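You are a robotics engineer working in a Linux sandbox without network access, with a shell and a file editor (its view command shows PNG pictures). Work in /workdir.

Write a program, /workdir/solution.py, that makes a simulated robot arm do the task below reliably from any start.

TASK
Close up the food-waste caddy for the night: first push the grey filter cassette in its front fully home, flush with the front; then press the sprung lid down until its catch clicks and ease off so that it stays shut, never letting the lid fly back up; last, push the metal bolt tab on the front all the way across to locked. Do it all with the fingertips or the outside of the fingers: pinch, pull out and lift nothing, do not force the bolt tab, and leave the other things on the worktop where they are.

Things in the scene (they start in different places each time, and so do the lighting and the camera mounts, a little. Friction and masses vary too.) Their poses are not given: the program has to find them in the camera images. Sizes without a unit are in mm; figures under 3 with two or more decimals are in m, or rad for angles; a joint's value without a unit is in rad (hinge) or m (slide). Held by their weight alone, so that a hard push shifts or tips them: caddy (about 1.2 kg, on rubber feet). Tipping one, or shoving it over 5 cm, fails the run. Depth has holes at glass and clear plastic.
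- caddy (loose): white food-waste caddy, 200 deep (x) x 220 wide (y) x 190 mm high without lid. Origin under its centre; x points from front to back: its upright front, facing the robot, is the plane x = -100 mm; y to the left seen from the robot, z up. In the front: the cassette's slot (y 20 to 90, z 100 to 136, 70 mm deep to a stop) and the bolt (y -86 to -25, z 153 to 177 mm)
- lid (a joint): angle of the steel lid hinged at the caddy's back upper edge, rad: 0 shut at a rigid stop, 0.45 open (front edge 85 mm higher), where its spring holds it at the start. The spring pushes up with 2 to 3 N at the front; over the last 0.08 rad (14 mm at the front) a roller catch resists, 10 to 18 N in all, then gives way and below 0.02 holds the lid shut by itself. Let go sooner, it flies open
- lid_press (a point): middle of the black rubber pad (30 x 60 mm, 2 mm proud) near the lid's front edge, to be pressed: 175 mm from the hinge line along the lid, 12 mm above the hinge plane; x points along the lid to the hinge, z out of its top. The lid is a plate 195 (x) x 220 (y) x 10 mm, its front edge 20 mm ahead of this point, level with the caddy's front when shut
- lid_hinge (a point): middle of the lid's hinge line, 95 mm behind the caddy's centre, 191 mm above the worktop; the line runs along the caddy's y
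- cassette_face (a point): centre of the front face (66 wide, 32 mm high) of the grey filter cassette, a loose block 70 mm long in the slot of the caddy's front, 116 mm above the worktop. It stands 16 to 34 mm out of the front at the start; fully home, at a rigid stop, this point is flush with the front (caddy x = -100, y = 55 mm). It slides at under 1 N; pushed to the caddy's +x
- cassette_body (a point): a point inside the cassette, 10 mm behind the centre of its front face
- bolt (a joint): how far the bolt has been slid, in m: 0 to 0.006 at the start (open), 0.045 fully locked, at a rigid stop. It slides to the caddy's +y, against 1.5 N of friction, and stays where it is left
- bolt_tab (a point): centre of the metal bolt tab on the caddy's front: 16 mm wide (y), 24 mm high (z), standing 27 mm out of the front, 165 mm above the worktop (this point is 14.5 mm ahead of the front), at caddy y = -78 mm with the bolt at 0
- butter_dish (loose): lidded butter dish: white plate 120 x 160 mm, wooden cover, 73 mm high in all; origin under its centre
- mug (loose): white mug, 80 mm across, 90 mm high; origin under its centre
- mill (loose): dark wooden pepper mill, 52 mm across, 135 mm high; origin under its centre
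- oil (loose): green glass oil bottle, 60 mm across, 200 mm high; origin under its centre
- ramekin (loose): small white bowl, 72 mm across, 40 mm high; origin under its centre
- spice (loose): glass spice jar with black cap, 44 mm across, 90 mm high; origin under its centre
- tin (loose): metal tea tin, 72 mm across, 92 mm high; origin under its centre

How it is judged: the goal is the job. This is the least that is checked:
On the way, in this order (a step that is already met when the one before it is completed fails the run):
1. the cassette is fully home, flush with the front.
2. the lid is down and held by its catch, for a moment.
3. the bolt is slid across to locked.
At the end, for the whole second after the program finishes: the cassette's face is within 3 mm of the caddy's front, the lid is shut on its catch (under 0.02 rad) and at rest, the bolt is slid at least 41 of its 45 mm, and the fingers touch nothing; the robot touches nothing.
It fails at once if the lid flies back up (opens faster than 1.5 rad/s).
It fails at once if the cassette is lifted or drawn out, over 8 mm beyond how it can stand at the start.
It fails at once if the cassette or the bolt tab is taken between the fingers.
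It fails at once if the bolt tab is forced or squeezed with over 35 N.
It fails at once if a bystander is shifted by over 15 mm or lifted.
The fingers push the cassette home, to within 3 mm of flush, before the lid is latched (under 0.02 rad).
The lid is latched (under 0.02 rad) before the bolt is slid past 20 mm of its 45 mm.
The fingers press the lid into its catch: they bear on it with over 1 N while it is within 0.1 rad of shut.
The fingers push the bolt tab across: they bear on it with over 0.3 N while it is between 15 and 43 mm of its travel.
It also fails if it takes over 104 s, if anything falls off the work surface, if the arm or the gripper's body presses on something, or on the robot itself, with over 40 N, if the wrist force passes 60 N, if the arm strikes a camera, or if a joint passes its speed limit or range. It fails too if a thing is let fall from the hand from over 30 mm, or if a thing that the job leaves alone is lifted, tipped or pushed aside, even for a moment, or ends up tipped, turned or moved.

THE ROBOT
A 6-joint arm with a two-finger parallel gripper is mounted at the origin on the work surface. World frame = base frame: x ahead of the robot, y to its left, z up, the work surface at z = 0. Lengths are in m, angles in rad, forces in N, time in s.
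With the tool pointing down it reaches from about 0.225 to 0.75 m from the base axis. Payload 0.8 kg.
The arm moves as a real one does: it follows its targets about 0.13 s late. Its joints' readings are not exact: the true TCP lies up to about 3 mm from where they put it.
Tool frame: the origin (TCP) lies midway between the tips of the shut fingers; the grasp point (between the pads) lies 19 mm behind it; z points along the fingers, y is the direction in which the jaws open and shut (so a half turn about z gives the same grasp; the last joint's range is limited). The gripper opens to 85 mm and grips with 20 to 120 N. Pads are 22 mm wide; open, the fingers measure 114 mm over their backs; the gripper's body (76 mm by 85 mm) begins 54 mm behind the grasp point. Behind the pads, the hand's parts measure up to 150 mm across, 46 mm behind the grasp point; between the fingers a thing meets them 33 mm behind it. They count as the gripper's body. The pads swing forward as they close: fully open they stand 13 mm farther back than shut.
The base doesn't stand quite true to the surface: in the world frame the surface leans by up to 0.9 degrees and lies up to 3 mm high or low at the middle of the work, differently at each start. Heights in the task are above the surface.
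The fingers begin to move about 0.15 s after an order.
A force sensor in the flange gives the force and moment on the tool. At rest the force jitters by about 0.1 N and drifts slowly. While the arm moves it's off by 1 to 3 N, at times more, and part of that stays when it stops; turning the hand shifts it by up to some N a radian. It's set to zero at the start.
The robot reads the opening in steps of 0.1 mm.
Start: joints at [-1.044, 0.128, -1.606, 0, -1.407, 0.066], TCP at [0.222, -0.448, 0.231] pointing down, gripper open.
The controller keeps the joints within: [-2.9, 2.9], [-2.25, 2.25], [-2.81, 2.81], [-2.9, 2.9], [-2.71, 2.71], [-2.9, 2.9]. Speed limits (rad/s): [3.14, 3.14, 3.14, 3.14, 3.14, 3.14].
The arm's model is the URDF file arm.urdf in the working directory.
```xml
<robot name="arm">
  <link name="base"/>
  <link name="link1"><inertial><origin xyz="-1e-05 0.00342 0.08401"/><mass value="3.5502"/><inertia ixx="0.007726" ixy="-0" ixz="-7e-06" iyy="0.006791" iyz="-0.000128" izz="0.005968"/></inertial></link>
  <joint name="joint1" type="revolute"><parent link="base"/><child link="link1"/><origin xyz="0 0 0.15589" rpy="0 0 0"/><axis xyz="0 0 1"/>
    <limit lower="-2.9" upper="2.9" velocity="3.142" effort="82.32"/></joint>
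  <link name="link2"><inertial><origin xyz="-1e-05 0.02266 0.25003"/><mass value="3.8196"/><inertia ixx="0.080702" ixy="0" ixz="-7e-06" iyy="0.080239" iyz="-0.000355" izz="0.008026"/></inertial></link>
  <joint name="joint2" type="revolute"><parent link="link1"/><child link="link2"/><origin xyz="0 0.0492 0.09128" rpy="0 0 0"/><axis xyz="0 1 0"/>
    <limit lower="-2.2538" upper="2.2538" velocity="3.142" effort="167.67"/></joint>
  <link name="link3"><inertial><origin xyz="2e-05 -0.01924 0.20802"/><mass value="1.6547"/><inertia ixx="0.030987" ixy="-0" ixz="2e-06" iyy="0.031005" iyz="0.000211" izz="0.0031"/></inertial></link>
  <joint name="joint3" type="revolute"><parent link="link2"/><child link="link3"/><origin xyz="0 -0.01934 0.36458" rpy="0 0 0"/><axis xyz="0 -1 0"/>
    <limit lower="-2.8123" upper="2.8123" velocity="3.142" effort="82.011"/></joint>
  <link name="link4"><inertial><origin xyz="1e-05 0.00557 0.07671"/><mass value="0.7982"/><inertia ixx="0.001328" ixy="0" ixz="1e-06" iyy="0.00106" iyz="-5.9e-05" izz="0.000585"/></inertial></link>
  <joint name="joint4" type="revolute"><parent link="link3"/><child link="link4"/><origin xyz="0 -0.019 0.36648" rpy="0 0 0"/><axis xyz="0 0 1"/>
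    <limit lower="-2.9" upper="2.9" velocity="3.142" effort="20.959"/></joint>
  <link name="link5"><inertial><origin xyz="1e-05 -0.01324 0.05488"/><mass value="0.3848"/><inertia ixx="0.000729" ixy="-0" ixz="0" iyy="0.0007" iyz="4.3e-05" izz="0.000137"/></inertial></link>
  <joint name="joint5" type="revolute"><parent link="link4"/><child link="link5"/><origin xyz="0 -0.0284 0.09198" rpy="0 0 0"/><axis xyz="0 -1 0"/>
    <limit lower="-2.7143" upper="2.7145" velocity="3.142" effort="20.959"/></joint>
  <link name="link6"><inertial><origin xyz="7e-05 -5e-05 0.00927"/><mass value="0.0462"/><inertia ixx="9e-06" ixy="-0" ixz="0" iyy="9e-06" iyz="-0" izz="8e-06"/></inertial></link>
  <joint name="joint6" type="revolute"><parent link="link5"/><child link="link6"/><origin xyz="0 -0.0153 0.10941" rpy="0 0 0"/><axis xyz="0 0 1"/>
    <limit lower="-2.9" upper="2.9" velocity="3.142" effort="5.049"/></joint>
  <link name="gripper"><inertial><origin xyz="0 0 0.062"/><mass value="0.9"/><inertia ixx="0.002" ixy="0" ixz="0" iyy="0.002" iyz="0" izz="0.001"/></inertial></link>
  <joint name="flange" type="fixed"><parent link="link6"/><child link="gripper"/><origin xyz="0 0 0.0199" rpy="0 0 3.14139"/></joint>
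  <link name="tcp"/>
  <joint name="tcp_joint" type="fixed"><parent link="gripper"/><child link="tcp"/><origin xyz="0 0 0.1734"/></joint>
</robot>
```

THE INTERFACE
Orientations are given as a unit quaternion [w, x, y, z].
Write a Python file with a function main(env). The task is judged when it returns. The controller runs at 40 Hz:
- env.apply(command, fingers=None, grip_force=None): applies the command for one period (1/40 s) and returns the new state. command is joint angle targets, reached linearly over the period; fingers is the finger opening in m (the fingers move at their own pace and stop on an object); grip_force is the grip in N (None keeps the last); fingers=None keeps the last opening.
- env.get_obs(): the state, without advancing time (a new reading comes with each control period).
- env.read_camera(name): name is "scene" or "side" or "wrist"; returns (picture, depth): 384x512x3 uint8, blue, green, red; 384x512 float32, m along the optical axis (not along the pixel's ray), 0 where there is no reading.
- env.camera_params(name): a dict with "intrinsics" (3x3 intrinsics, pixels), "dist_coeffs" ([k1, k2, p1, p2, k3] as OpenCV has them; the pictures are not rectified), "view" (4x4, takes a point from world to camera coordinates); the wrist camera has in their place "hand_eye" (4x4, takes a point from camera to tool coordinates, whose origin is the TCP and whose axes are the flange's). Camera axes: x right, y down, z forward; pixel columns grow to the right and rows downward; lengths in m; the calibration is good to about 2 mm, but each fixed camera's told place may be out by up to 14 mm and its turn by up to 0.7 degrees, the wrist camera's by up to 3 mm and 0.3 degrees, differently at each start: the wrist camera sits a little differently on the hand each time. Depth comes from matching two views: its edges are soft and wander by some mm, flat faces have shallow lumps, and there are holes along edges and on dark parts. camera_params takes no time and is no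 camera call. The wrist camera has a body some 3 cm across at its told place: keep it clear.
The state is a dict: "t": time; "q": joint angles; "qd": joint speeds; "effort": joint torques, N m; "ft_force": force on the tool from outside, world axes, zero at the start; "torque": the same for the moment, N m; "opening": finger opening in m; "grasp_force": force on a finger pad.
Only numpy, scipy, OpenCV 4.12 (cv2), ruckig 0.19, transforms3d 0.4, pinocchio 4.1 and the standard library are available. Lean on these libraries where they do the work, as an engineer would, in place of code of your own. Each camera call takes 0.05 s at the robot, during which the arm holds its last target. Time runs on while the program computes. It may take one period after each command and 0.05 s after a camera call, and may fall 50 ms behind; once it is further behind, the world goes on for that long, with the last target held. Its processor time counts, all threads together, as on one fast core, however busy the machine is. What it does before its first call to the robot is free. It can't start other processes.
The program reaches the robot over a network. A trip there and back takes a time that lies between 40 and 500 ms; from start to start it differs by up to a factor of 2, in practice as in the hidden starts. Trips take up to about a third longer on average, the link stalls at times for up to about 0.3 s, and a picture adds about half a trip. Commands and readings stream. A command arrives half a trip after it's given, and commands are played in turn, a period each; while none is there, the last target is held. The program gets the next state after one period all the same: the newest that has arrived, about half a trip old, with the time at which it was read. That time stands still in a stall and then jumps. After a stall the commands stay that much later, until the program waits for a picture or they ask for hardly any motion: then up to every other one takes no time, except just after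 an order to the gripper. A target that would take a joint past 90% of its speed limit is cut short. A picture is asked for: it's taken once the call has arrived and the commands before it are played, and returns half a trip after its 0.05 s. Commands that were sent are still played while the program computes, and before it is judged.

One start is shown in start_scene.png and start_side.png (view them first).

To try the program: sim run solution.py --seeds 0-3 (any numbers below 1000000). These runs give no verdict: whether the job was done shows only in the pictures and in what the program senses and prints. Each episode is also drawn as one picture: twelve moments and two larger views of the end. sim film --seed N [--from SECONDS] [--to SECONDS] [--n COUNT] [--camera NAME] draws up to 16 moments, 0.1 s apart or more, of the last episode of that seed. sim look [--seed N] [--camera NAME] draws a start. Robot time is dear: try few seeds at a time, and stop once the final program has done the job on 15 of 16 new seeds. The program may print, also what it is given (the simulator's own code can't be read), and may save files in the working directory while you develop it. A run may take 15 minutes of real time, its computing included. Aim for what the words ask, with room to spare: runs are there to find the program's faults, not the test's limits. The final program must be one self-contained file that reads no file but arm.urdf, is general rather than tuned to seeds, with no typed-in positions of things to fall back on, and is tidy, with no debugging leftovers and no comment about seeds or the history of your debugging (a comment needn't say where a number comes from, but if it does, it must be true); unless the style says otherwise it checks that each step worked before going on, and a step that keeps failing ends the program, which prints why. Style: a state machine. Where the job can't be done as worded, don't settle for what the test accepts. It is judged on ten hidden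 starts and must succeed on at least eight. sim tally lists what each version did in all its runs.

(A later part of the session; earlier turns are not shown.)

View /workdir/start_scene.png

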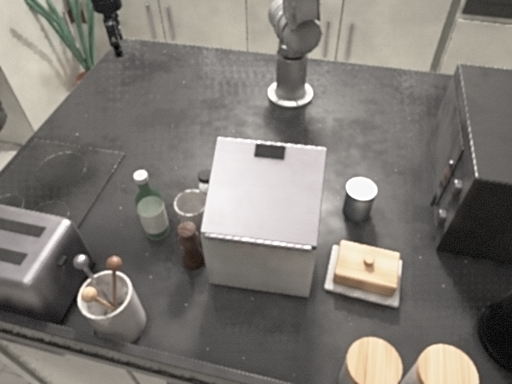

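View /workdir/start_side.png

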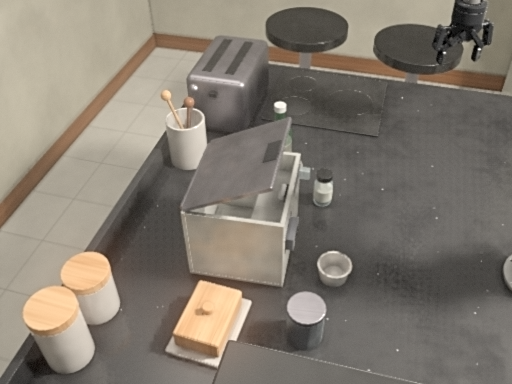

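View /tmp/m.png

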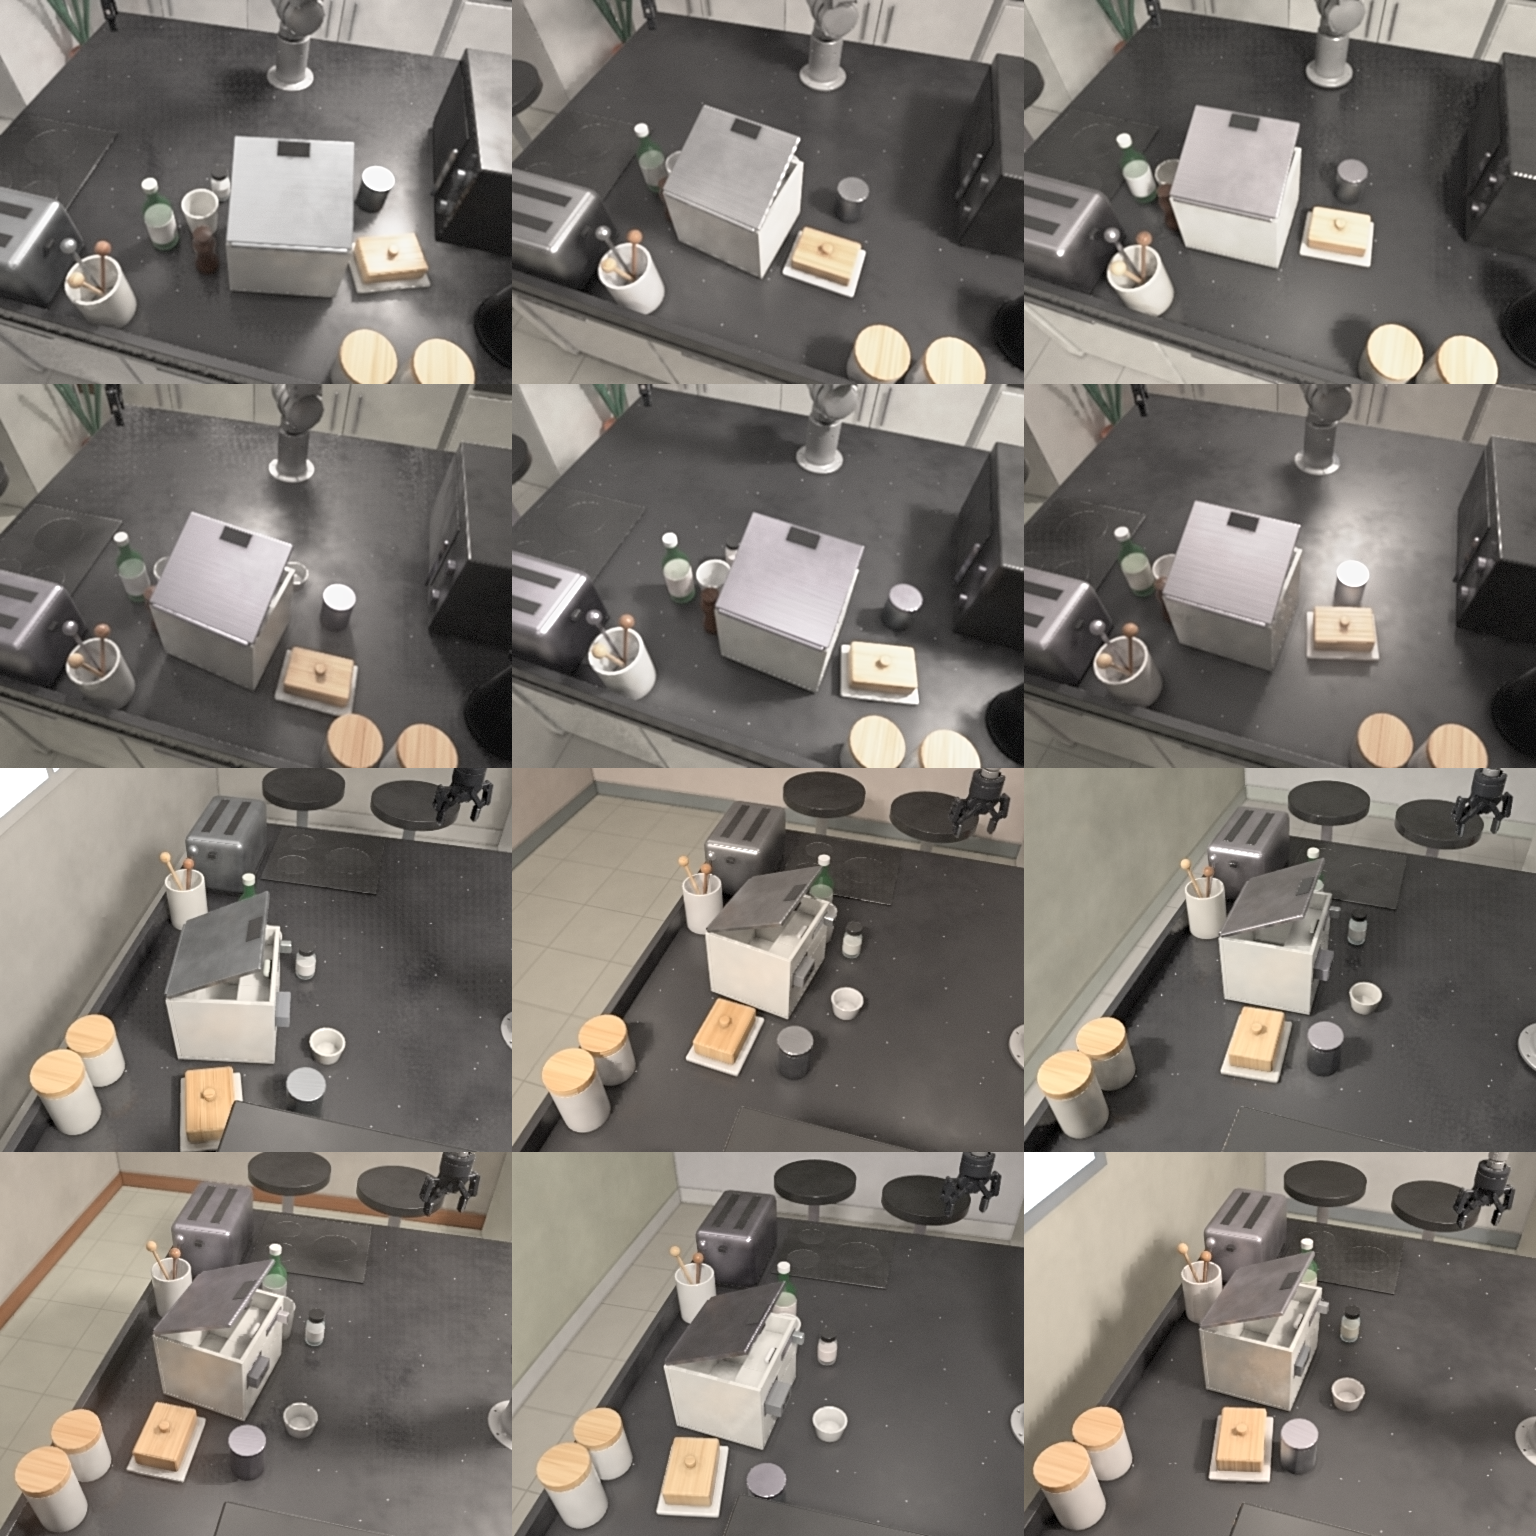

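```bash
cd /workdir; mkdir -p dev data; cat > dev/cap0.py <<'E'
import numpy as np, pickle, time
def main(env):
    d={'obs':env.get_obs()}
    for n in ('scene','side','wrist'):
        d[n]=(env.read_camera(n),env.camera_params(n)); print(n,env.get_obs()['t'],d[n][1])
    print(d['obs'])
    pickle.dump(d,open('/workdir/data/c0_%d.pkl'%(time.time()*1000),'wb'))
E
sim run dev/cap0.py --seeds 0-2; ls data
```

```text
seed 0: ran (3.37 s)
  peaks (forces smoothed over 0.04 s; joint_speed as a share of its limit): {'wrist_N': 0.02, 'joint_speed': 0.0}
  printed:
    scene 0.4917 {'intrinsics': array([[416.66908422,   0.        , 253.36951157],
           [  0.        , 416.66908422, 191.93821829],
           [  0.        ,   0.        ,   1.        ]]), 'dist_coeffs': array([-0.02617524,  0.        ,  0.        ,  0.        ,  0.        ]), 'view': array([[-0.30051797,  0.95355172,  0.02068982,  0.15447885],
           [ 0.75063895,  0.24984016, -0.61165436, -0.36783575],
           [-0.58841322, -0.16828254, -0.79085452,  1.37805164],
           [ 0.        ,  0.        ,  0.        ,  1.        ]])}
    side 1.1667 {'intrinsics': array([[536.91919344,   0.        , 260.16819378],
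           [  0.        , 536.91919344, 183.31684298],
           [  0.        ,   0.        ,   1.        ]]), 'dist_coeffs': array([-0.06127861,  0.        ,  0.        ,  0.        ,  0.        ]), 'view': array([[-0.95923388, -0.28206984,  0.01752069,  0.58777326],
           [-0.20664745,  0.65775353, -0.72433219,  0.2131987 ],
           [ 0.19278797, -0.69842458, -0.68922848,  1.12211097],
           [ 0.        ,  0.        ,  0.        ,  1.        ]])}
    wrist 1.8 {'intrinsics': array([[268.0824599 ,   0.        , 256.81190511],
           [  0.        , 268.0824599 , 194.31218872],
           [  0.        ,   0.        ,   1.        ]]), 'dist_coeffs': array([0.00361382, 0.        , 0.        , 0.        , 0.        ]), 'hand_eye': array([[-9.02527784e-04, -9.51619717e-01, -3.07276909e-01,
             7.82651928e-02],
           [ 9.99999500e-01, -9.91135248e-04,  1.32312293e-04,
            -1.74300362e-02],
           [-4.30463962e-04, -3.07276636e-01,  9.51620136e-01,
            -1.43449607e-01],
           [ 0.00000000e+00,  0.00000000e+00,  0.00000000e+00,
             1.00000000e+00]])}
    {'t': 0.0, 'q': array([-1.04429942e+00,  1.28612602e-01, -1.60642070e+00,  1.46645489e-04,
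           -1.40699601e+00,  6.58885662e-02]), 'qd': array([ 9.69939273e-04, -3.59409251e-04, -9.74279205e-04, -7.46058098e-04,
           -1.89302619e-03, -6.06687479e-05]), 'effort': array([-7.24700221e-02, -1.54725333e+01,  1.39284519e+01, -5.35615959e-01,
            1.34521921e-02,  2.57326741e-03]), 'ft_force': array([0., 0., 0.]), 'torque': array([-3.30965972e-05, -4.65679696e-04,  2.81694491e-04]), 'grasp_force': 0.0, 'opening': 0.085375}
seed 1: ran (2.81 s)
  peaks (forces smoothed over 0.04 s; joint_speed as a share of its limit): {'wrist_N': 0.02, 'joint_speed': 0.0}
  printed:
    scene 0.35 {'intrinsics': array([[416.66908422,   0.        , 253.36951157],
           [  0.        , 416.66908422, 191.93821829],
           [  0.        ,   0.        ,   1.        ]]), 'dist_coeffs': array([-0.02617524,  0.        ,  0.        ,  0.        ,  0.        ]), 'view': array([[-0.25174425,  0.96772106,  0.01186546,  0.11988108],
           [ 0.74769249,  0.20226086, -0.63249228, -0.38384149],
           [-0.61447602, -0.15035459, -0.77447577,  1.3544544 ],
           [ 0.        ,  0.        ,  0.        ,  1.        ]])}
    side 0.7583 {'intrinsics': array([[536.91919344,   0.        , 260.16819378],
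           [  0.        , 536.91919344, 183.31684298],
           [  0.        ,   0.        ,   1.        ]]), 'dist_coeffs': array([-0.06127861,  0.        ,  0.        ,  0.        ,  0.        ]), 'view': array([[-9.68997636e-01, -2.47069942e-01, -1.59744096e-04,
             5.95599682e-01],
           [-1.69562852e-01,  6.65488155e-01, -7.26893359e-01,
             1.87756084e-01],
           [ 1.79699808e-01, -7.04330859e-01, -6.86750333e-01,
             1.14854443e+00],
           [ 0.00000000e+00,  0.00000000e+00,  0.00000000e+00,
             1.00000000e+00]])}
    wrist 1.3583 {'intrinsics': array([[268.0824599 ,   0.        , 256.81190511],
           [  0.        , 268.0824599 , 194.31218872],
           [  0.        ,   0.        ,   1.        ]]), 'dist_coeffs': array([0.00361382, 0.        , 0.        , 0.        , 0.        ]), 'hand_eye': array([[-9.02527784e-04, -9.51619717e-01, -3.07276909e-01,
             7.82650768e-02],
           [ 9.99999500e-01, -9.91135248e-04,  1.32312293e-04,
            -1.74275369e-02],
           [-4.30463962e-04, -3.07276636e-01,  9.51620136e-01,
            -1.43451887e-01],
           [ 0.00000000e+00,  0.00000000e+00,  0.00000000e+00,
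             1.00000000e+00]])}
    {'t': 0.0, 'q': array([-1.04430966e+00,  1.28232230e-01, -1.60642610e+00,  1.29896316e-04,
           -1.40699429e+00,  6.59027550e-02]), 'qd': array([-2.97580841e-04,  2.97463503e-05, -1.54372360e-03, -1.61211117e-04,
            1.30494583e-03,  1.19923308e-03]), 'effort': array([ 1.69377013e-01, -1.76745504e+01,  1.39248131e+01, -5.05030361e-01,
            1.65935722e-02,  5.97058821e-03]), 'ft_force': array([0., 0., 0.]), 'torque': array([0.00539749, 0.00359812, 0.00203383]), 'grasp_force': 0.0, 'opening': 0.085375}
seed 2: ran (3.23 s)
  peaks (forces smoothed over 0.04 s; joint_speed as a share of its limit): {'wrist_N': 0.02, 'joint_speed': 0.0}
  printed:
    scene 0.4083 {'intrinsics': array([[416.66908422,   0.        , 253.36951157],
           [  0.        , 416.66908422, 191.93821829],
           [  0.        ,   0.        ,   1.        ]]), 'dist_coeffs': array([-0.02617524,  0.        ,  0.        ,  0.        ,  0.        ]), 'view': array([[-3.08518389e-01,  9.51217407e-01,  1.35949106e-03,
             1.74518232e-01],
           [ 7.48125806e-01,  2.43529729e-01, -6.17252825e-01,
            -3.86898929e-01],
           [-5.87472708e-01, -1.89416776e-01, -7.86763689e-01,
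             1.36927041e+00],
           [ 0.00000000e+00,  0.00000000e+00,  0.00000000e+00,
             1.00000000e+00]])}
    side 1.0917 {'intrinsics': array([[536.91919344,   0.        , 260.16819378],
           [  0.        , 536.91919344, 183.31684298],
           [  0.        ,   0.        ,   1.        ]]), 'dist_coeffs': array([-0.06127861,  0.        ,  0.        ,  0.        ,  0.        ]), 'view': array([[-0.95867404, -0.28437964, -0.00850268,  0.61504907],
           [-0.19121635,  0.66616416, -0.72087559,  0.20925055],
           [ 0.21066653, -0.68945886, -0.69301233,  1.1514235 ],
           [ 0.        ,  0.        ,  0.        ,  1.        ]])}
    wrist 1.7167 {'intrinsics': array([[268.0824599 ,   0.        , 256.81190511],
           [  0.        , 268.0824599 , 194.31218872],
           [  0.        ,   0.        ,   1.        ]]), 'dist_coeffs': array([0.00361382, 0.        , 0.        , 0.        , 0.        ]), 'hand_eye': array([[-9.02527784e-04, -9.51619717e-01, -3.07276909e-01,
             7.82635603e-02],
           [ 9.99999500e-01, -9.91135248e-04,  1.32312293e-04,
            -1.74233350e-02],
           [-4.30463962e-04, -3.07276636e-01,  9.51620136e-01,
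            -1.43455213e-01],
           [ 0.00000000e+00,  0.00000000e+00,  0.00000000e+00,
             1.00000000e+00]])}
    {'t': 0.0, 'q': array([-1.04428351e+00,  1.28233412e-01, -1.60730921e+00,  1.48721030e-04,
           -1.40700080e+00,  6.59069141e-02]), 'qd': array([-0.00048033, -0.00096211,  0.00107675,  0.00101031,  0.00140537,
           -0.00116606]), 'effort': array([-1.28574372e-01, -1.76377871e+01,  1.27474751e+01, -5.42650642e-01,
            1.23366783e-02, -4.59835199e-03]), 'ft_force': array([0., 0., 0.]), 'torque': array([-8.28576333e-05,  7.84137734e-04,  5.91313131e-04]), 'grasp_force': 0.0, 'opening': 0.085375}
3 run
c0_1799216695355.pkl
c0_1799216695919.pkl
c0_1799216698492.pkl
```

```bash
cd /workdir; cat > dev/v0.py <<'E'
import numpy as np,pickle,glob,cv2, pinocchio as pin
def cloud(depth,p,T):
    v,u=np.mgrid[:384,:512]
    n=cv2.undistortPoints(np.stack([u,v],-1).reshape(-1,1,2).astype(np.float32),p['intrinsics'],p['dist_coeffs']).reshape(384,512,2)
    P=np.dstack([n*depth[...,None],depth]); return P@T[:3,:3].T+T[:3,3]
rows=[]
for f in sorted(glob.glob('data/c0*')):
    d=pickle.load(open(f,'rb')); r=[]
    for n in('scene','side'):
        (im,dep),p=d[n]; T=np.linalg.inv(p['view']); print(n,T[:3,3])
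        P=cloud(dep,p,T); ok=dep>0
        h=cv2.applyColorMap(np.clip(P[...,2]/.3*255,0,255).astype(np.uint8),cv2.COLORMAP_TURBO);h[~ok]=0
        Q=P[ok]; Q=Q[np.argsort(Q[:,2])]
        top=np.zeros((384,512,3),np.uint8)
        a=((0.95-Q[:,0])*400).astype(int);b=((0.64-Q[:,1])*400).astype(int);m=(a>=0)&(a<384)&(b>=0)&(b<512)
        top[a[m],b[m]]=cv2.applyColorMap(np.clip(Q[m,2]/.3*255,0,255).astype(np.uint8),cv2.COLORMAP_TURBO)[:,0]
        r+=[h,top]
    rows.append(np.hstack(r))
cv2.imwrite('/tmp/m.png',np.vstack(rows))
cv2.imwrite('/tmp/w.png',d['wrist'][0][0])
m=pin.buildModelFromUrdf('arm.urdf');da=m.createData();pin.framesForwardKinematics(m,da,d['obs']['q']);print(da.oMf[m.getFrameId('tcp')])
E
python dev/v0.py
```

View /tmp/m.png

View /tmp/w.png

```text
scene [1.14945451 0.16527309 0.80479289]
side [0.40257793 0.83116061 0.92533706]
scene [1.14770015 0.1875794  0.83824052]
side [0.38707731 0.82937135 0.95402387]
scene [1.13339931 0.17649859 0.86165389]
side [0.3915395  0.8092708  0.91751933]
  R =
    0.444653    -0.895703 -9.43345e-05
   -0.895703    -0.444653  0.000450225
-0.000445214 -0.000115698           -1
  p =  0.222355 -0.447831  0.231065
```

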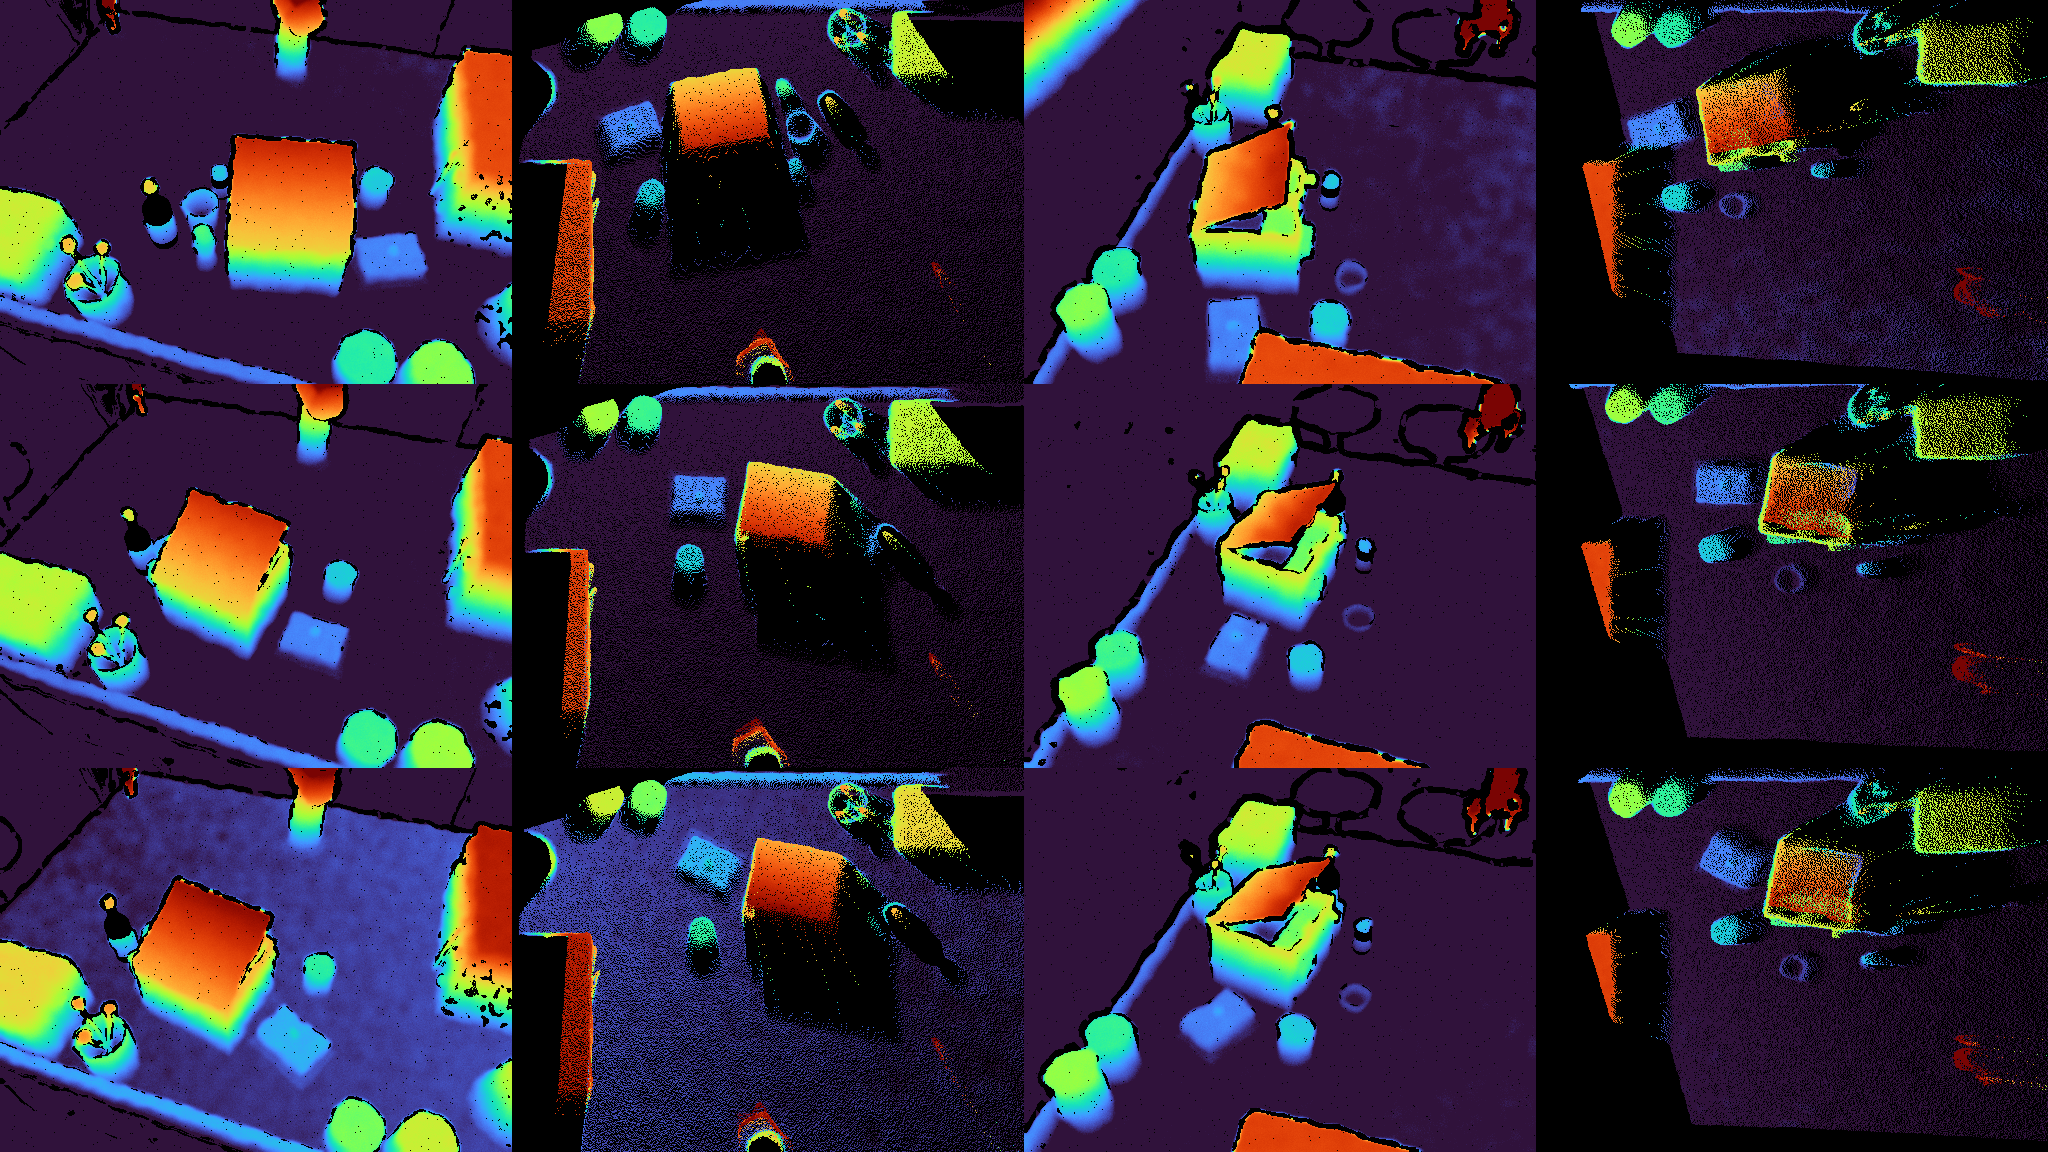

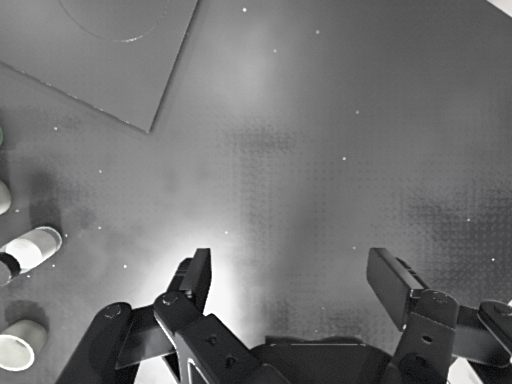

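```bash
cd /workdir; cat > dev/base.py <<'E'
import numpy as np, cv2, pinocchio as pin, pickle, time
from scipy.spatial.transform import Rotation
DT=1/40
M=pin.buildModelFromUrdf('/workdir/arm.urdf');D=M.createData();F=M.getFrameId('tcp')
def fk(q):
    pin.framesForwardKinematics(M,D,np.asarray(q,float));return D.oMf[F].homogeneous.copy()
def ik(T,q):
    q=np.array(q,float);G=pin.SE3(T)
    for _ in range(100):
        pin.framesForwardKinematics(M,D,q);e=pin.log6(D.oMf[F].actInv(G)).vector
        if np.linalg.norm(e)<1e-6:break
        J=pin.computeFrameJacobian(M,D,q,F);d=J.T@np.linalg.solve(J@J.T+1e-5*np.eye(6),e)
        q+=d*min(1,.3/np.abs(d).max())
    return q
def cloud(depth,p,T):
    v,u=np.mgrid[:384,:512]
    n=cv2.undistortPoints(np.stack([u,v],-1).reshape(-1,1,2).astype(np.float32),p['intrinsics'],p['dist_coeffs']).reshape(384,512,2)
    P=np.dstack([n*depth[...,None],depth])@T[:3,:3].T+T[:3,3];P[depth<=0]=np.nan;return P
def plane(P,tols):
    k=np.ones(len(P),bool)
    for t in tols:
        c=P[k].mean(0);n=np.linalg.eigh(np.cov(P[k].T))[1][:,0];k=np.abs((P-c)@n)<t
    return c,n*np.sign(n[2]),k
def coarse(dep,p):
    P=cloud(dep,p,np.linalg.inv(p['view']))[::2,::2]
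    Q=P[(np.abs(P[...,2])<.04)&(np.hypot(P[...,0],P[...,1])<.8)]
    c,n,_=plane(Q,(.015,.008,.005,.005));h=(P-c)@n
    N=np.cross(np.roll(P,-3,0)-np.roll(P,3,0),np.roll(P,-3,1)-np.roll(P,3,1));N/=np.linalg.norm(N,axis=2,keepdims=True)
    tilt=np.arccos(np.abs(N@n))
    m=((h>.19)&(h<.3)&(np.abs(tilt-.45)<.17)).astype(np.uint8)
    k,L,S,_=cv2.connectedComponentsWithStats(cv2.morphologyEx(m,cv2.MORPH_CLOSE,np.ones((3,3))))
    i=1+S[1:,4].argmax();cl,nl,_=plane(P[(L==i)&(m>0)],(.006,.004,.004))
    x=nl-(nl@n)*n;x/=np.linalg.norm(x);y=np.cross(n,x);s=np.cross(y,nl)
    Q=P[(np.abs((P-cl)@nl)<.006)&(np.linalg.norm(P-cl,axis=2)<.18)&(h>.19)]-cl
    a=np.percentile(Q@s,[1,99]);b=np.percentile(Q@y,[1,99])
    mid=cl+s*a.mean()+y*b.mean()
    o=mid-((mid-c)@n)*n-x*(.095-.0975*np.cos(.45)+.01*np.sin(.45))
    T=np.eye(4);T[:3,:3]=np.c_[x,y,n];T[:3,3]=o
    print('coarse',o.round(3),np.arctan2(x[1],x[0]).round(3),np.arccos(nl@n).round(3),np.diff(a),np.diff(b),(mid-c)@n,S[1:,4].max(),np.sort(S[1:,4])[-2:])
    return T
def tool(C,p,th):
    T=np.eye(4);T[:3,:3]=np.c_[[np.cos(th),0,np.sin(th)],[0,-1,0],[np.sin(th),0,-np.cos(th)]];T[:3,3]=p;return C@T
E
cat > dev/t.py <<'E'
exec(open('dev/base.py').read())
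import glob
for f in sorted(glob.glob('data/c0*')):
    d=pickle.load(open(f,'rb'));C=coarse(d['scene'][0][1],d['scene'][1]);C[:3,:3]=C[:3,:3]
    for p,th in(([-.2,0,.22],.95),([-.17,0,.17],.95),([-.16,.055,.11],.8),([-.108,.055,.11],.8),([-.12,-.11,.16],.8),([-.08,0,.32],0),([-.08,0,.2],0)):
        print(ik(tool(C,p,th),[0,.2,-1.8,0,-1,0]).round(2))
E
python dev/t.py
```

```text
coarse [ 0.667  0.119 -0.009] 0.18 0.454 [0.19152283] [0.20583169] 0.23921582266530297 2556 [ 102 2556]
[ 0.29 -0.57 -2.54 -0.35 -0.25  0.41]
[ 0.22 -0.35 -2.58 -1.   -0.01  1.03]
[ 0.3  -0.13 -2.49 -1.62 -0.08  1.71]
[ 0.26  0.02 -2.35 -1.81 -0.06  1.88]
[-0.07 -0.07 -2.16  0.59 -0.33 -0.74]
[ 0.22  0.41 -1.09  0.01 -1.65  0.05]
[ 0.23  0.42 -1.33  0.01 -1.39  0.04]
coarse [ 0.643 -0.039 -0.012] -0.165 0.454 [0.19216574] [0.20430649] 0.2399434197602967 1935 [  51 1935]
[ 0.21 -0.7  -2.66 -0.86 -0.39  1.07]
[ 0.02 -0.46 -2.67 -1.69 -0.14  1.82]
[ 0.21 -0.18 -2.54 -1.54 -0.26  1.82]
[ 0.14 -0.03 -2.41 -1.66 -0.2   1.9 ]
[-0.23 -0.22 -2.34  0.26 -0.24 -0.28]
[-0.01  0.29 -1.25  0.02 -1.6   0.16]
[-0.01  0.32 -1.47  0.02 -1.34  0.15]
coarse [ 0.66  -0.059  0.012] -0.2 0.457 [0.19012691] [0.20573156] 0.23867494279915216 2053 [  74 2053]
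[ 0.19 -0.63 -2.56 -0.8  -0.44  1.  ]
[ 0.08 -0.43 -2.58 -1.28 -0.23  1.45]
[ 0.23 -0.18 -2.46 -1.22 -0.31  1.52]
[ 0.16 -0.03 -2.33 -1.26 -0.26  1.52]
[-0.23 -0.21 -2.27  0.1  -0.29 -0.1 ]
[-0.03  0.37 -1.1   0.02 -1.68  0.17]
[-0.03  0.37 -1.35  0.02 -1.42  0.17]
```

```bash
cd /workdir; cat >> dev/base.py <<'E'
def ik5(C,p,th,q):
    q=np.array(q,float);q[3]=0;P=C[:3,:3]@p+C[:3,3];ax=C[:3,0];want=np.array([np.cos(th),0,np.sin(th)])
    for _ in range(100):
        T=fk(q);a=T[:3,:3].T@ax;J=pin.computeFrameJacobian(M,D,q,F,pin.LOCAL)
        e=np.r_[T[:3,:3].T@(P-T[:3,3]),want-a]
        if np.linalg.norm(e)<1e-6:break
        J=np.vstack([J[:3],pin.skew(a)@J[3:]]);J[:,3]=0
        d=np.linalg.lstsq(J,e,rcond=1e-6)[0];q+=d*min(1,.3/np.abs(d).max())
    return q
def go(env,q0,q1,T,f=None):
    n=int(T/DT)
    for i in range(1,n+1):
        s=i/n;s=s**3*(10-15*s+6*s*s);o=env.apply(q0+(q1-q0)*s,fingers=f)
    return q1
E
cat dev/base.py > dev/cap1.py; cat >> dev/cap1.py <<'E'
def main(env):
    q=env.get_obs()['q'];d={'views':[]}
    d['scene']=(env.read_camera('scene'),env.camera_params('scene'));d['p']=env.camera_params('wrist')
    C=coarse(d['scene'][0][1],d['scene'][1]);d['C']=C
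    for i,(p,th) in enumerate((([-.2,0,.25],.9),([-.18,0,.18],.9),([-.17,.055,.125],.8),([-.17,-.07,.18],.6))):
        q=go(env,q,ik5(C,np.array(p),th,[0,0,-2.3,0,0,0]),1.5 if i else 3,0.)
        for _ in range(16):env.apply(q)
        im=env.read_camera('wrist');o=env.get_obs();o2=env.apply(q);print(q.round(3),(o['q']-q).round(4),o['t'],o2['t'],o['ft_force'].round(2),o['opening'])
        d['views'].append((im,o2['q']))
    pickle.dump(d,open('/workdir/data/c1_%.3f.pkl'%C[1,3],'wb'))
E
sim run dev/cap1.py --seeds 1-2; cat > dev/v1.py <<'E'
exec(open('dev/base.py').read())
import glob
rows=[]
for f in sorted(glob.glob('data/c1*')):
    d=pickle.load(open(f,'rb'));a=[];b=[]
    for (im,dep),q in d['views']:
        P=cloud(dep,d['p'],np.linalg.inv(d['C'])@fk(q)@d['p']['hand_eye'])
        h=cv2.applyColorMap(np.clip(np.nan_to_num(P[...,0]+.15)/.08*255,0,255).astype(np.uint8),cv2.COLORMAP_TURBO);h[dep==0]=0
        a.append(im);b.append(h)
    rows+=[np.hstack(a),np.hstack(b)]
cv2.imwrite('/tmp/m.png',np.vstack(rows))
E
python dev/v1.py
```

View /tmp/m.png

```text
seed 1: ran (13.19 s)
  peaks (forces smoothed over 0.04 s; joint_speed as a share of its limit): {'wrist_N': 0.51, 'joint_speed': 0.25}
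  printed:
    coarse [ 0.667  0.119 -0.009] 0.18 0.454 [0.19152283] [0.20583169] 0.23921582266530297 2556 [ 102 2556]
    [ 0.241 -0.581 -2.416 -0.    -0.411  0.098] [-0.0002  0.0001  0.0001  0.0001 -0.     -0.    ] 4.2417 4.2583 [-2.01  4.2   0.95] 0.0
    [ 0.239 -0.391 -2.468 -0.    -0.17   0.096] [ 0.     -0.0001  0.     -0.     -0.      0.    ] 6.675 6.6917 [-2.12  3.93  1.89] 0.0
    [ 0.346 -0.203 -2.423 -0.    -0.115  0.24 ] [-0.0001 -0.0001 -0.     -0.0001 -0.      0.    ] 9.0833 9.1083 [-1.66  3.07  2.13] 0.0
    [ 0.101 -0.215 -2.19   0.    -0.571 -0.095] [ 0.0002  0.     -0.0001 -0.      0.     -0.    ] 11.525 11.55 [-0.22  4.55  0.98] 0.0
seed 2: ran (14.14 s)
  peaks (forces smoothed over 0.04 s; joint_speed as a share of its limit): {'wrist_N': 0.64, 'joint_speed': 0.22}
  printed:
    coarse [ 0.643 -0.039 -0.012] -0.165 0.454 [0.19216574] [0.20430649] 0.2399434197602967 1935 [  51 1935]
    [ 0.048 -0.744 -2.528  0.    -0.427  0.347] [-0.0001  0.0001  0.      0.0001 -0.      0.    ] 4.5083 4.5333 [-0.02  0.53  1.6 ] 0.0
    [ 0.042 -0.531 -2.584  0.    -0.16   0.337] [ 0.     -0.0001  0.     -0.     -0.      0.    ] 7.175 7.1917 [-1.07  0.97  1.13] 0.0
    [ 0.151 -0.287 -2.528  0.    -0.045  0.462] [-0.     -0.0001 -0.     -0.     -0.      0.    ] 9.8333 9.8583 [-1.05 -0.2   1.21] 0.0
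    [-0.11  -0.353 -2.312  0.    -0.581  0.067] [ 0.0001  0.     -0.0001 -0.      0.     -0.    ] 12.4333 12.4583 [0.03 0.71 0.6 ] 0.0
seed 1 drawn, picture: /workdir/pics/film_5_1.png
seed 2 drawn, picture: /workdir/pics/film_5_2.png
2 run
```

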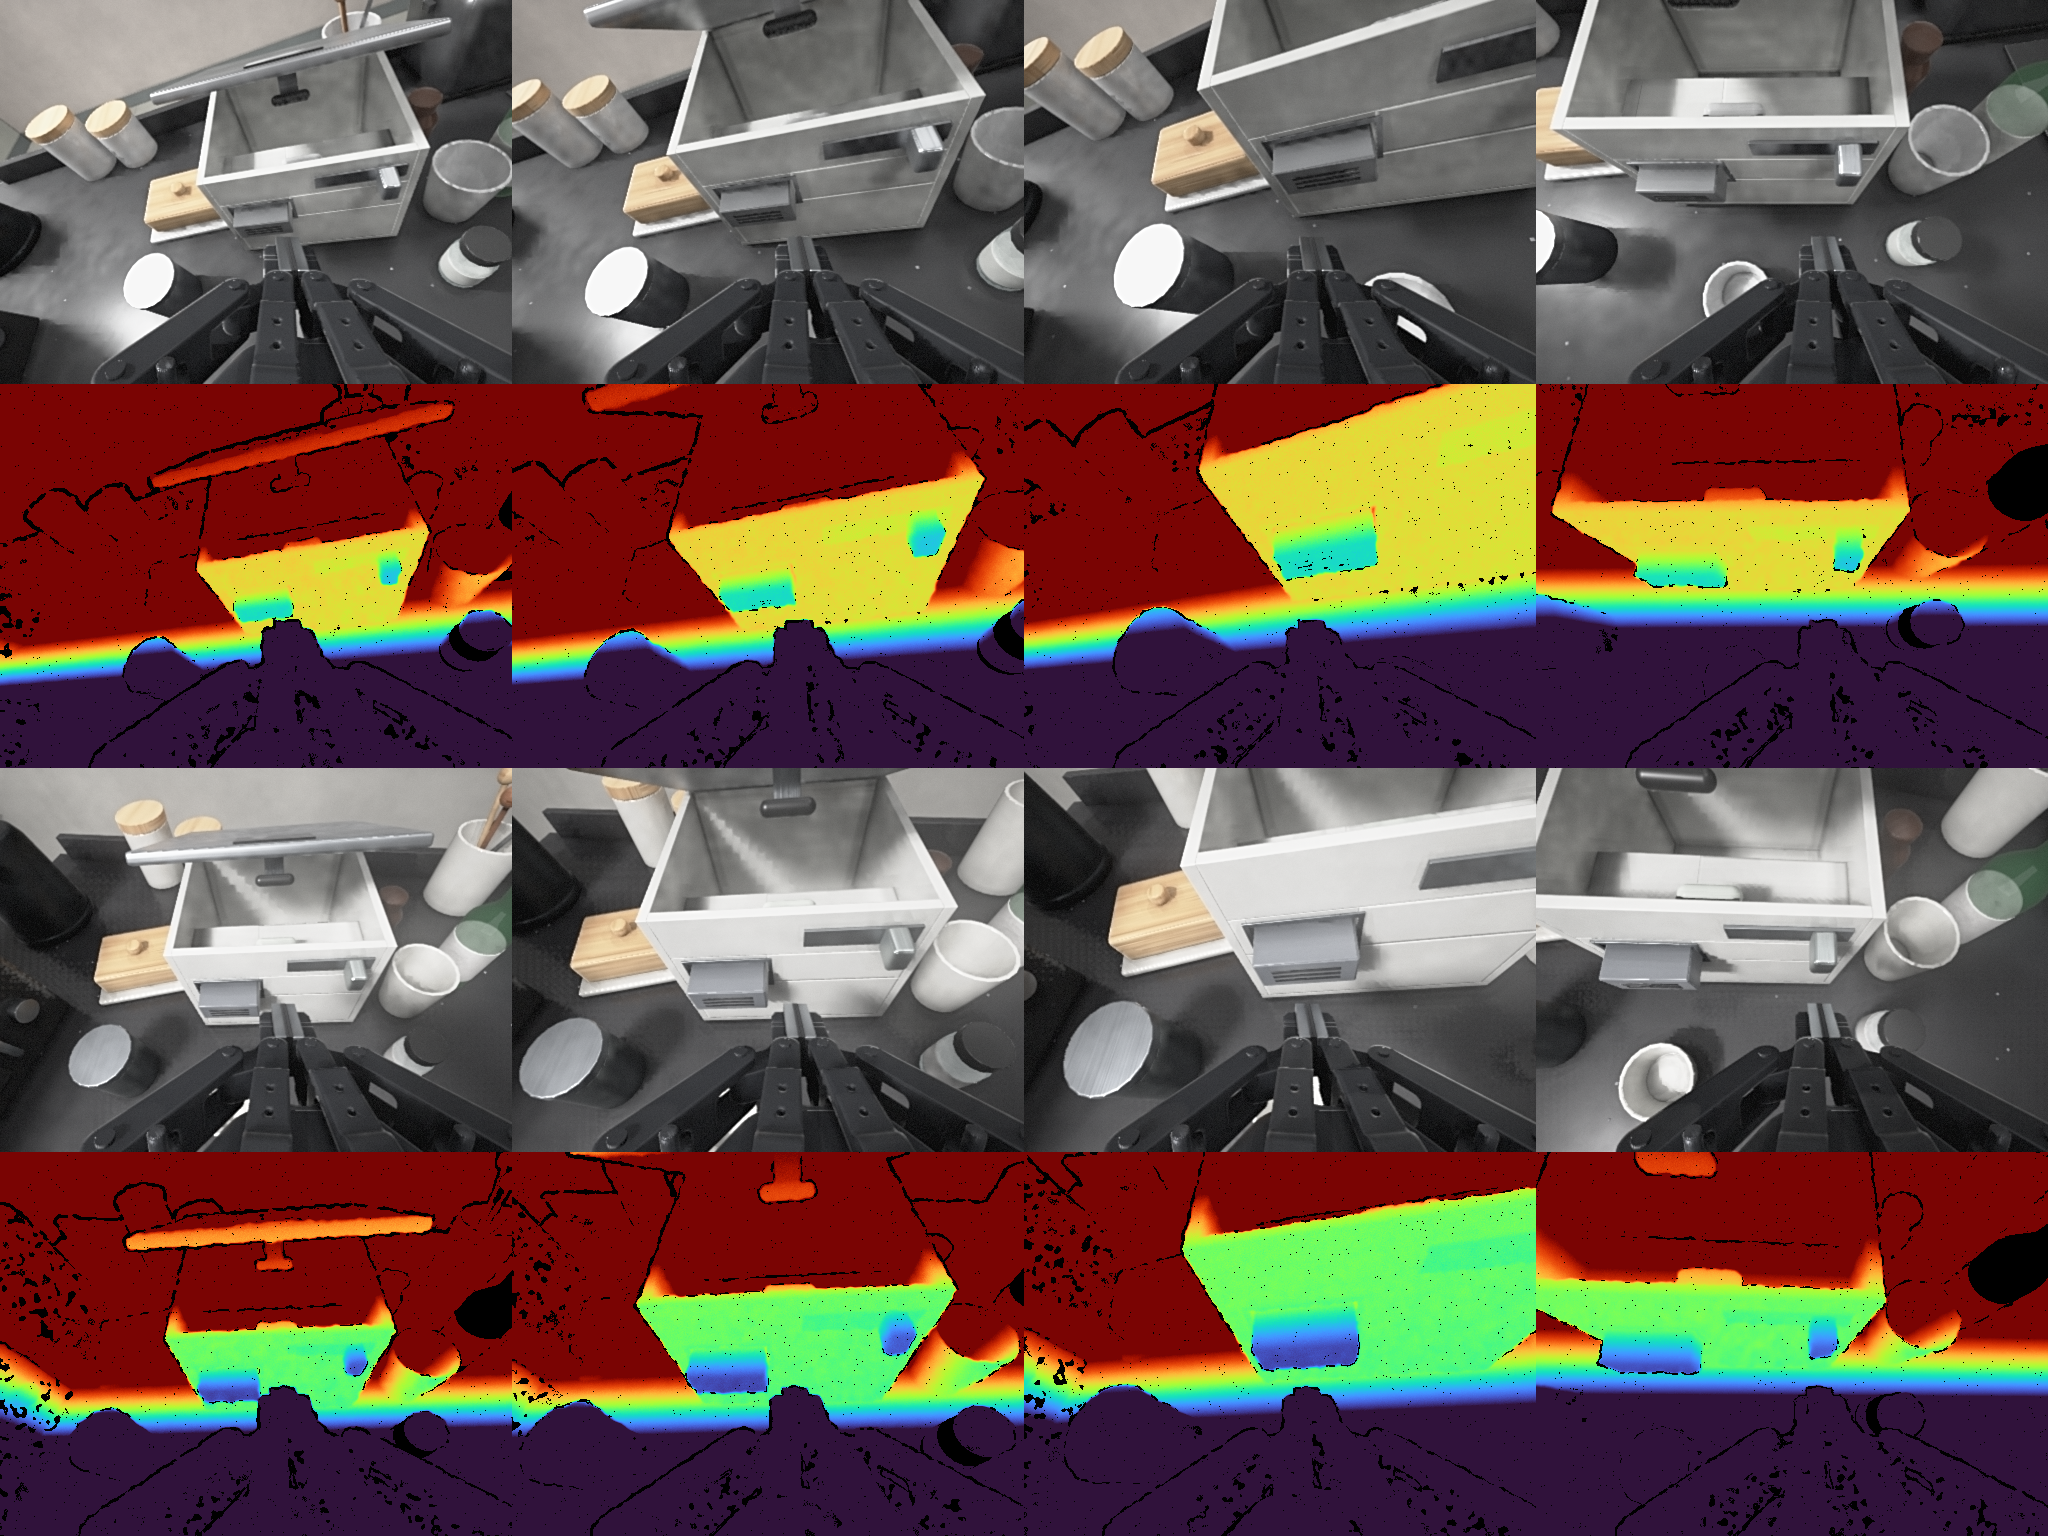

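```bash
cd /workdir; cat > dev/v2.py <<'E'
exec(open('dev/base.py').read())
import glob
np.set_printoptions(precision=1,suppress=True,linewidth=150)
def inv(T,P): return (P-T[:3,3])@T[:3,:3]
rows=[]
for f in sorted(glob.glob('data/c1*')):
    d=pickle.load(open(f,'rb'));a=[];b=[]
    for (im,dep),q in d['views']:
        C=d['C']
        P=cloud(dep,d['p'],fk(q)@d['p']['hand_eye'])[dep>0];L=inv(C,P)
        c,n,k=plane(P[(abs(L[:,2])<.035)&(np.hypot(L[:,0]+.15,L[:,1])<.3)&((L[:,0]<-.13)|(abs(L[:,1])>.14))],(.012,.006,.003,.003))
        h=(P-c)@n
        cf,nf,k=plane(P[(abs(L[:,0]+.1)<.03)&(abs(L[:,1])<.09)&(h>.03)&(h<.18)],(.008,.004,.002,.0015))
        nf*=np.sign(nf@C[:3,0]);x=nf-n*(nf@n);x/=np.linalg.norm(x);y=np.cross(n,x)
        m=(abs((P-cf)@nf)<.003)&(h>.14)&(h<.185)&(abs(L[:,1])<.14);e=np.percentile((P[m]-cf)@y,[.3,99.7])
        o=cf+y*e.mean()-n*((cf-c)@n)+x*.1;T=np.eye(4);T[:3,:3]=np.c_[x,y,n];T[:3,3]=o;L=inv(T,P)*1e3
        print(o*1e3,'yaw %.3f lean %.3f w %.1f'%(np.arctan2(x[1],x[0]),nf@n,np.diff(e)[0]*1e3),n*1e3)
        r=L[(L[:,0]>-98)&(L[:,0]<-94)&(abs(L[:,1])<90)&(abs(L[:,2]-190)<15)];print('   rim',np.median(r[:,2]).round(1))
        r=L[(abs(L[:,1]-55)<25)&(abs(L[:,2]-116)<9)&(abs(L[:,0]+115)<30)];print('   cass',np.percentile(r[:,0],[10,50,90]))
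        r=L[(abs(L[:,1]+55)<45)&(abs(L[:,2]-165)<18)&(abs(L[:,0]+122)<10)]
        if len(r):print('   tab',np.percentile(r,[3,50,97],axis=0).T.ravel())
        Q=inv(fk(q),P)*1e3;r=Q[(abs(Q[:,1])<25)&(abs(Q[:,0])<25)&(Q[:,2]>-30)&(Q[:,2]<12)]
        s=r[(r[:,2]>-14)&(r[:,2]<-4)];print('   tip',np.percentile(r[:,2],[95,99]),np.percentile(s[:,1],[2,98]),np.median(s[:,0]).round(1))
        img=np.zeros((400,400,3),np.uint8);r=Q[(abs(Q[:,1])<80)&(abs(Q[:,0])<40)&(Q[:,2]>-80)&(Q[:,2]<12)]
        img[np.clip(60-r[:,2]*4,0,399).astype(int),np.clip(200+r[:,1]*4,0,399).astype(int)]=cv2.applyColorMap(np.clip(r[:,0]*8,0,255).astype(np.uint8),cv2.COLORMAP_TURBO)[:,0];a.append(img)
    rows.append(np.hstack(a))
cv2.imwrite('/tmp/m.png',np.vstack(rows))
E
python dev/v2.py
```

View /tmp/m.png

```text
[638.7 -53.6  -6.9] yaw -0.172 lean 0.002 w 217.1 [  2.2 -15.2 999.9]
   rim 190.6
   cass [-124.1 -123.5 -122.8]
   tab [-127.2 -122.4 -112.6  -83.5  -73.9  -68.2  154.1  175.2  178.4]
   tip [-4.3  5.8] [-13.9  15.6] 6.8
[638.3 -54.4  -7.1] yaw -0.175 lean 0.005 w 217.4 [  4.2 -15.1 999.9]
   rim 190.9
   cass [-124.  -123.5 -123. ]
   tab [-126.7 -123.3 -112.8  -84.2  -74.   -67.1  154.1  173.8  178.3]
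   tip [-3.6  6.5] [-13.4  12.9] 6.8
[642.7 -28.   -6.1] yaw -0.175 lean 0.004 w 163.1 [  3.7 -14.2 999.9]
   rim 190.9
   cass [-123.8 -123.   -99.7]
   tip [-3.1  7.4] [-13.4  17.1] 7.0
[638.9 -53.6  -5.3] yaw -0.176 lean 0.004 w 219.1 [  0.7 -13.4 999.9]
   rim 190.8
   cass [-124.  -123.3 -122.5]
   tab [-126.3 -121.4 -112.4  -85.   -75.8  -69.   155.1  176.6  178.5]
   tip [-4.1  6.5] [-13.8  14.7] 6.9
[649.9 117.1  -1.9] yaw 0.172 lean 0.009 w 213.7 [ 20.   -1.2 999.8]
   rim 189.2
   cass [-129.2 -128.5 -127.6]
   tab [-126.5 -121.9 -112.6  -81.7  -71.6  -65.7  153.1  173.2  177.1]
   tip [-5.5  5.7] [-16.8  12.2] 8.3
[650.3 116.2  -2.1] yaw 0.172 lean 0.005 w 216.5 [ 18.8  -1.2 999.8]
   rim 189.2
   cass [-129.  -128.3 -127.7]
   tab [-126.  -122.5 -112.8  -81.4  -70.9  -65.5  154.3  172.   176.7]
   tip [-4.1  7.6] [-15.6  15.1] 8.0
[647.2 135.7  -1.7] yaw 0.171 lean 0.004 w 176.5 [ 18.6  -1.1 999.8]
   rim 189.2
   cass [-129.2 -128.5 -100.9]
   tip [-4.6  8. ] [-16.2  15.4] 8.0
[650.8 116.6  -1. ] yaw 0.170 lean 0.004 w 214.8 [ 18.1  -2.2 999.8]
   rim 189.3
   cass [-128.8 -128.2 -127.7]
   tab [-125.5 -120.3 -112.5  -81.1  -72.6  -66.6  154.7  175.4  177.2]
   tip [-2.4  6.5] [-14.7  14.7] 8.7
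```

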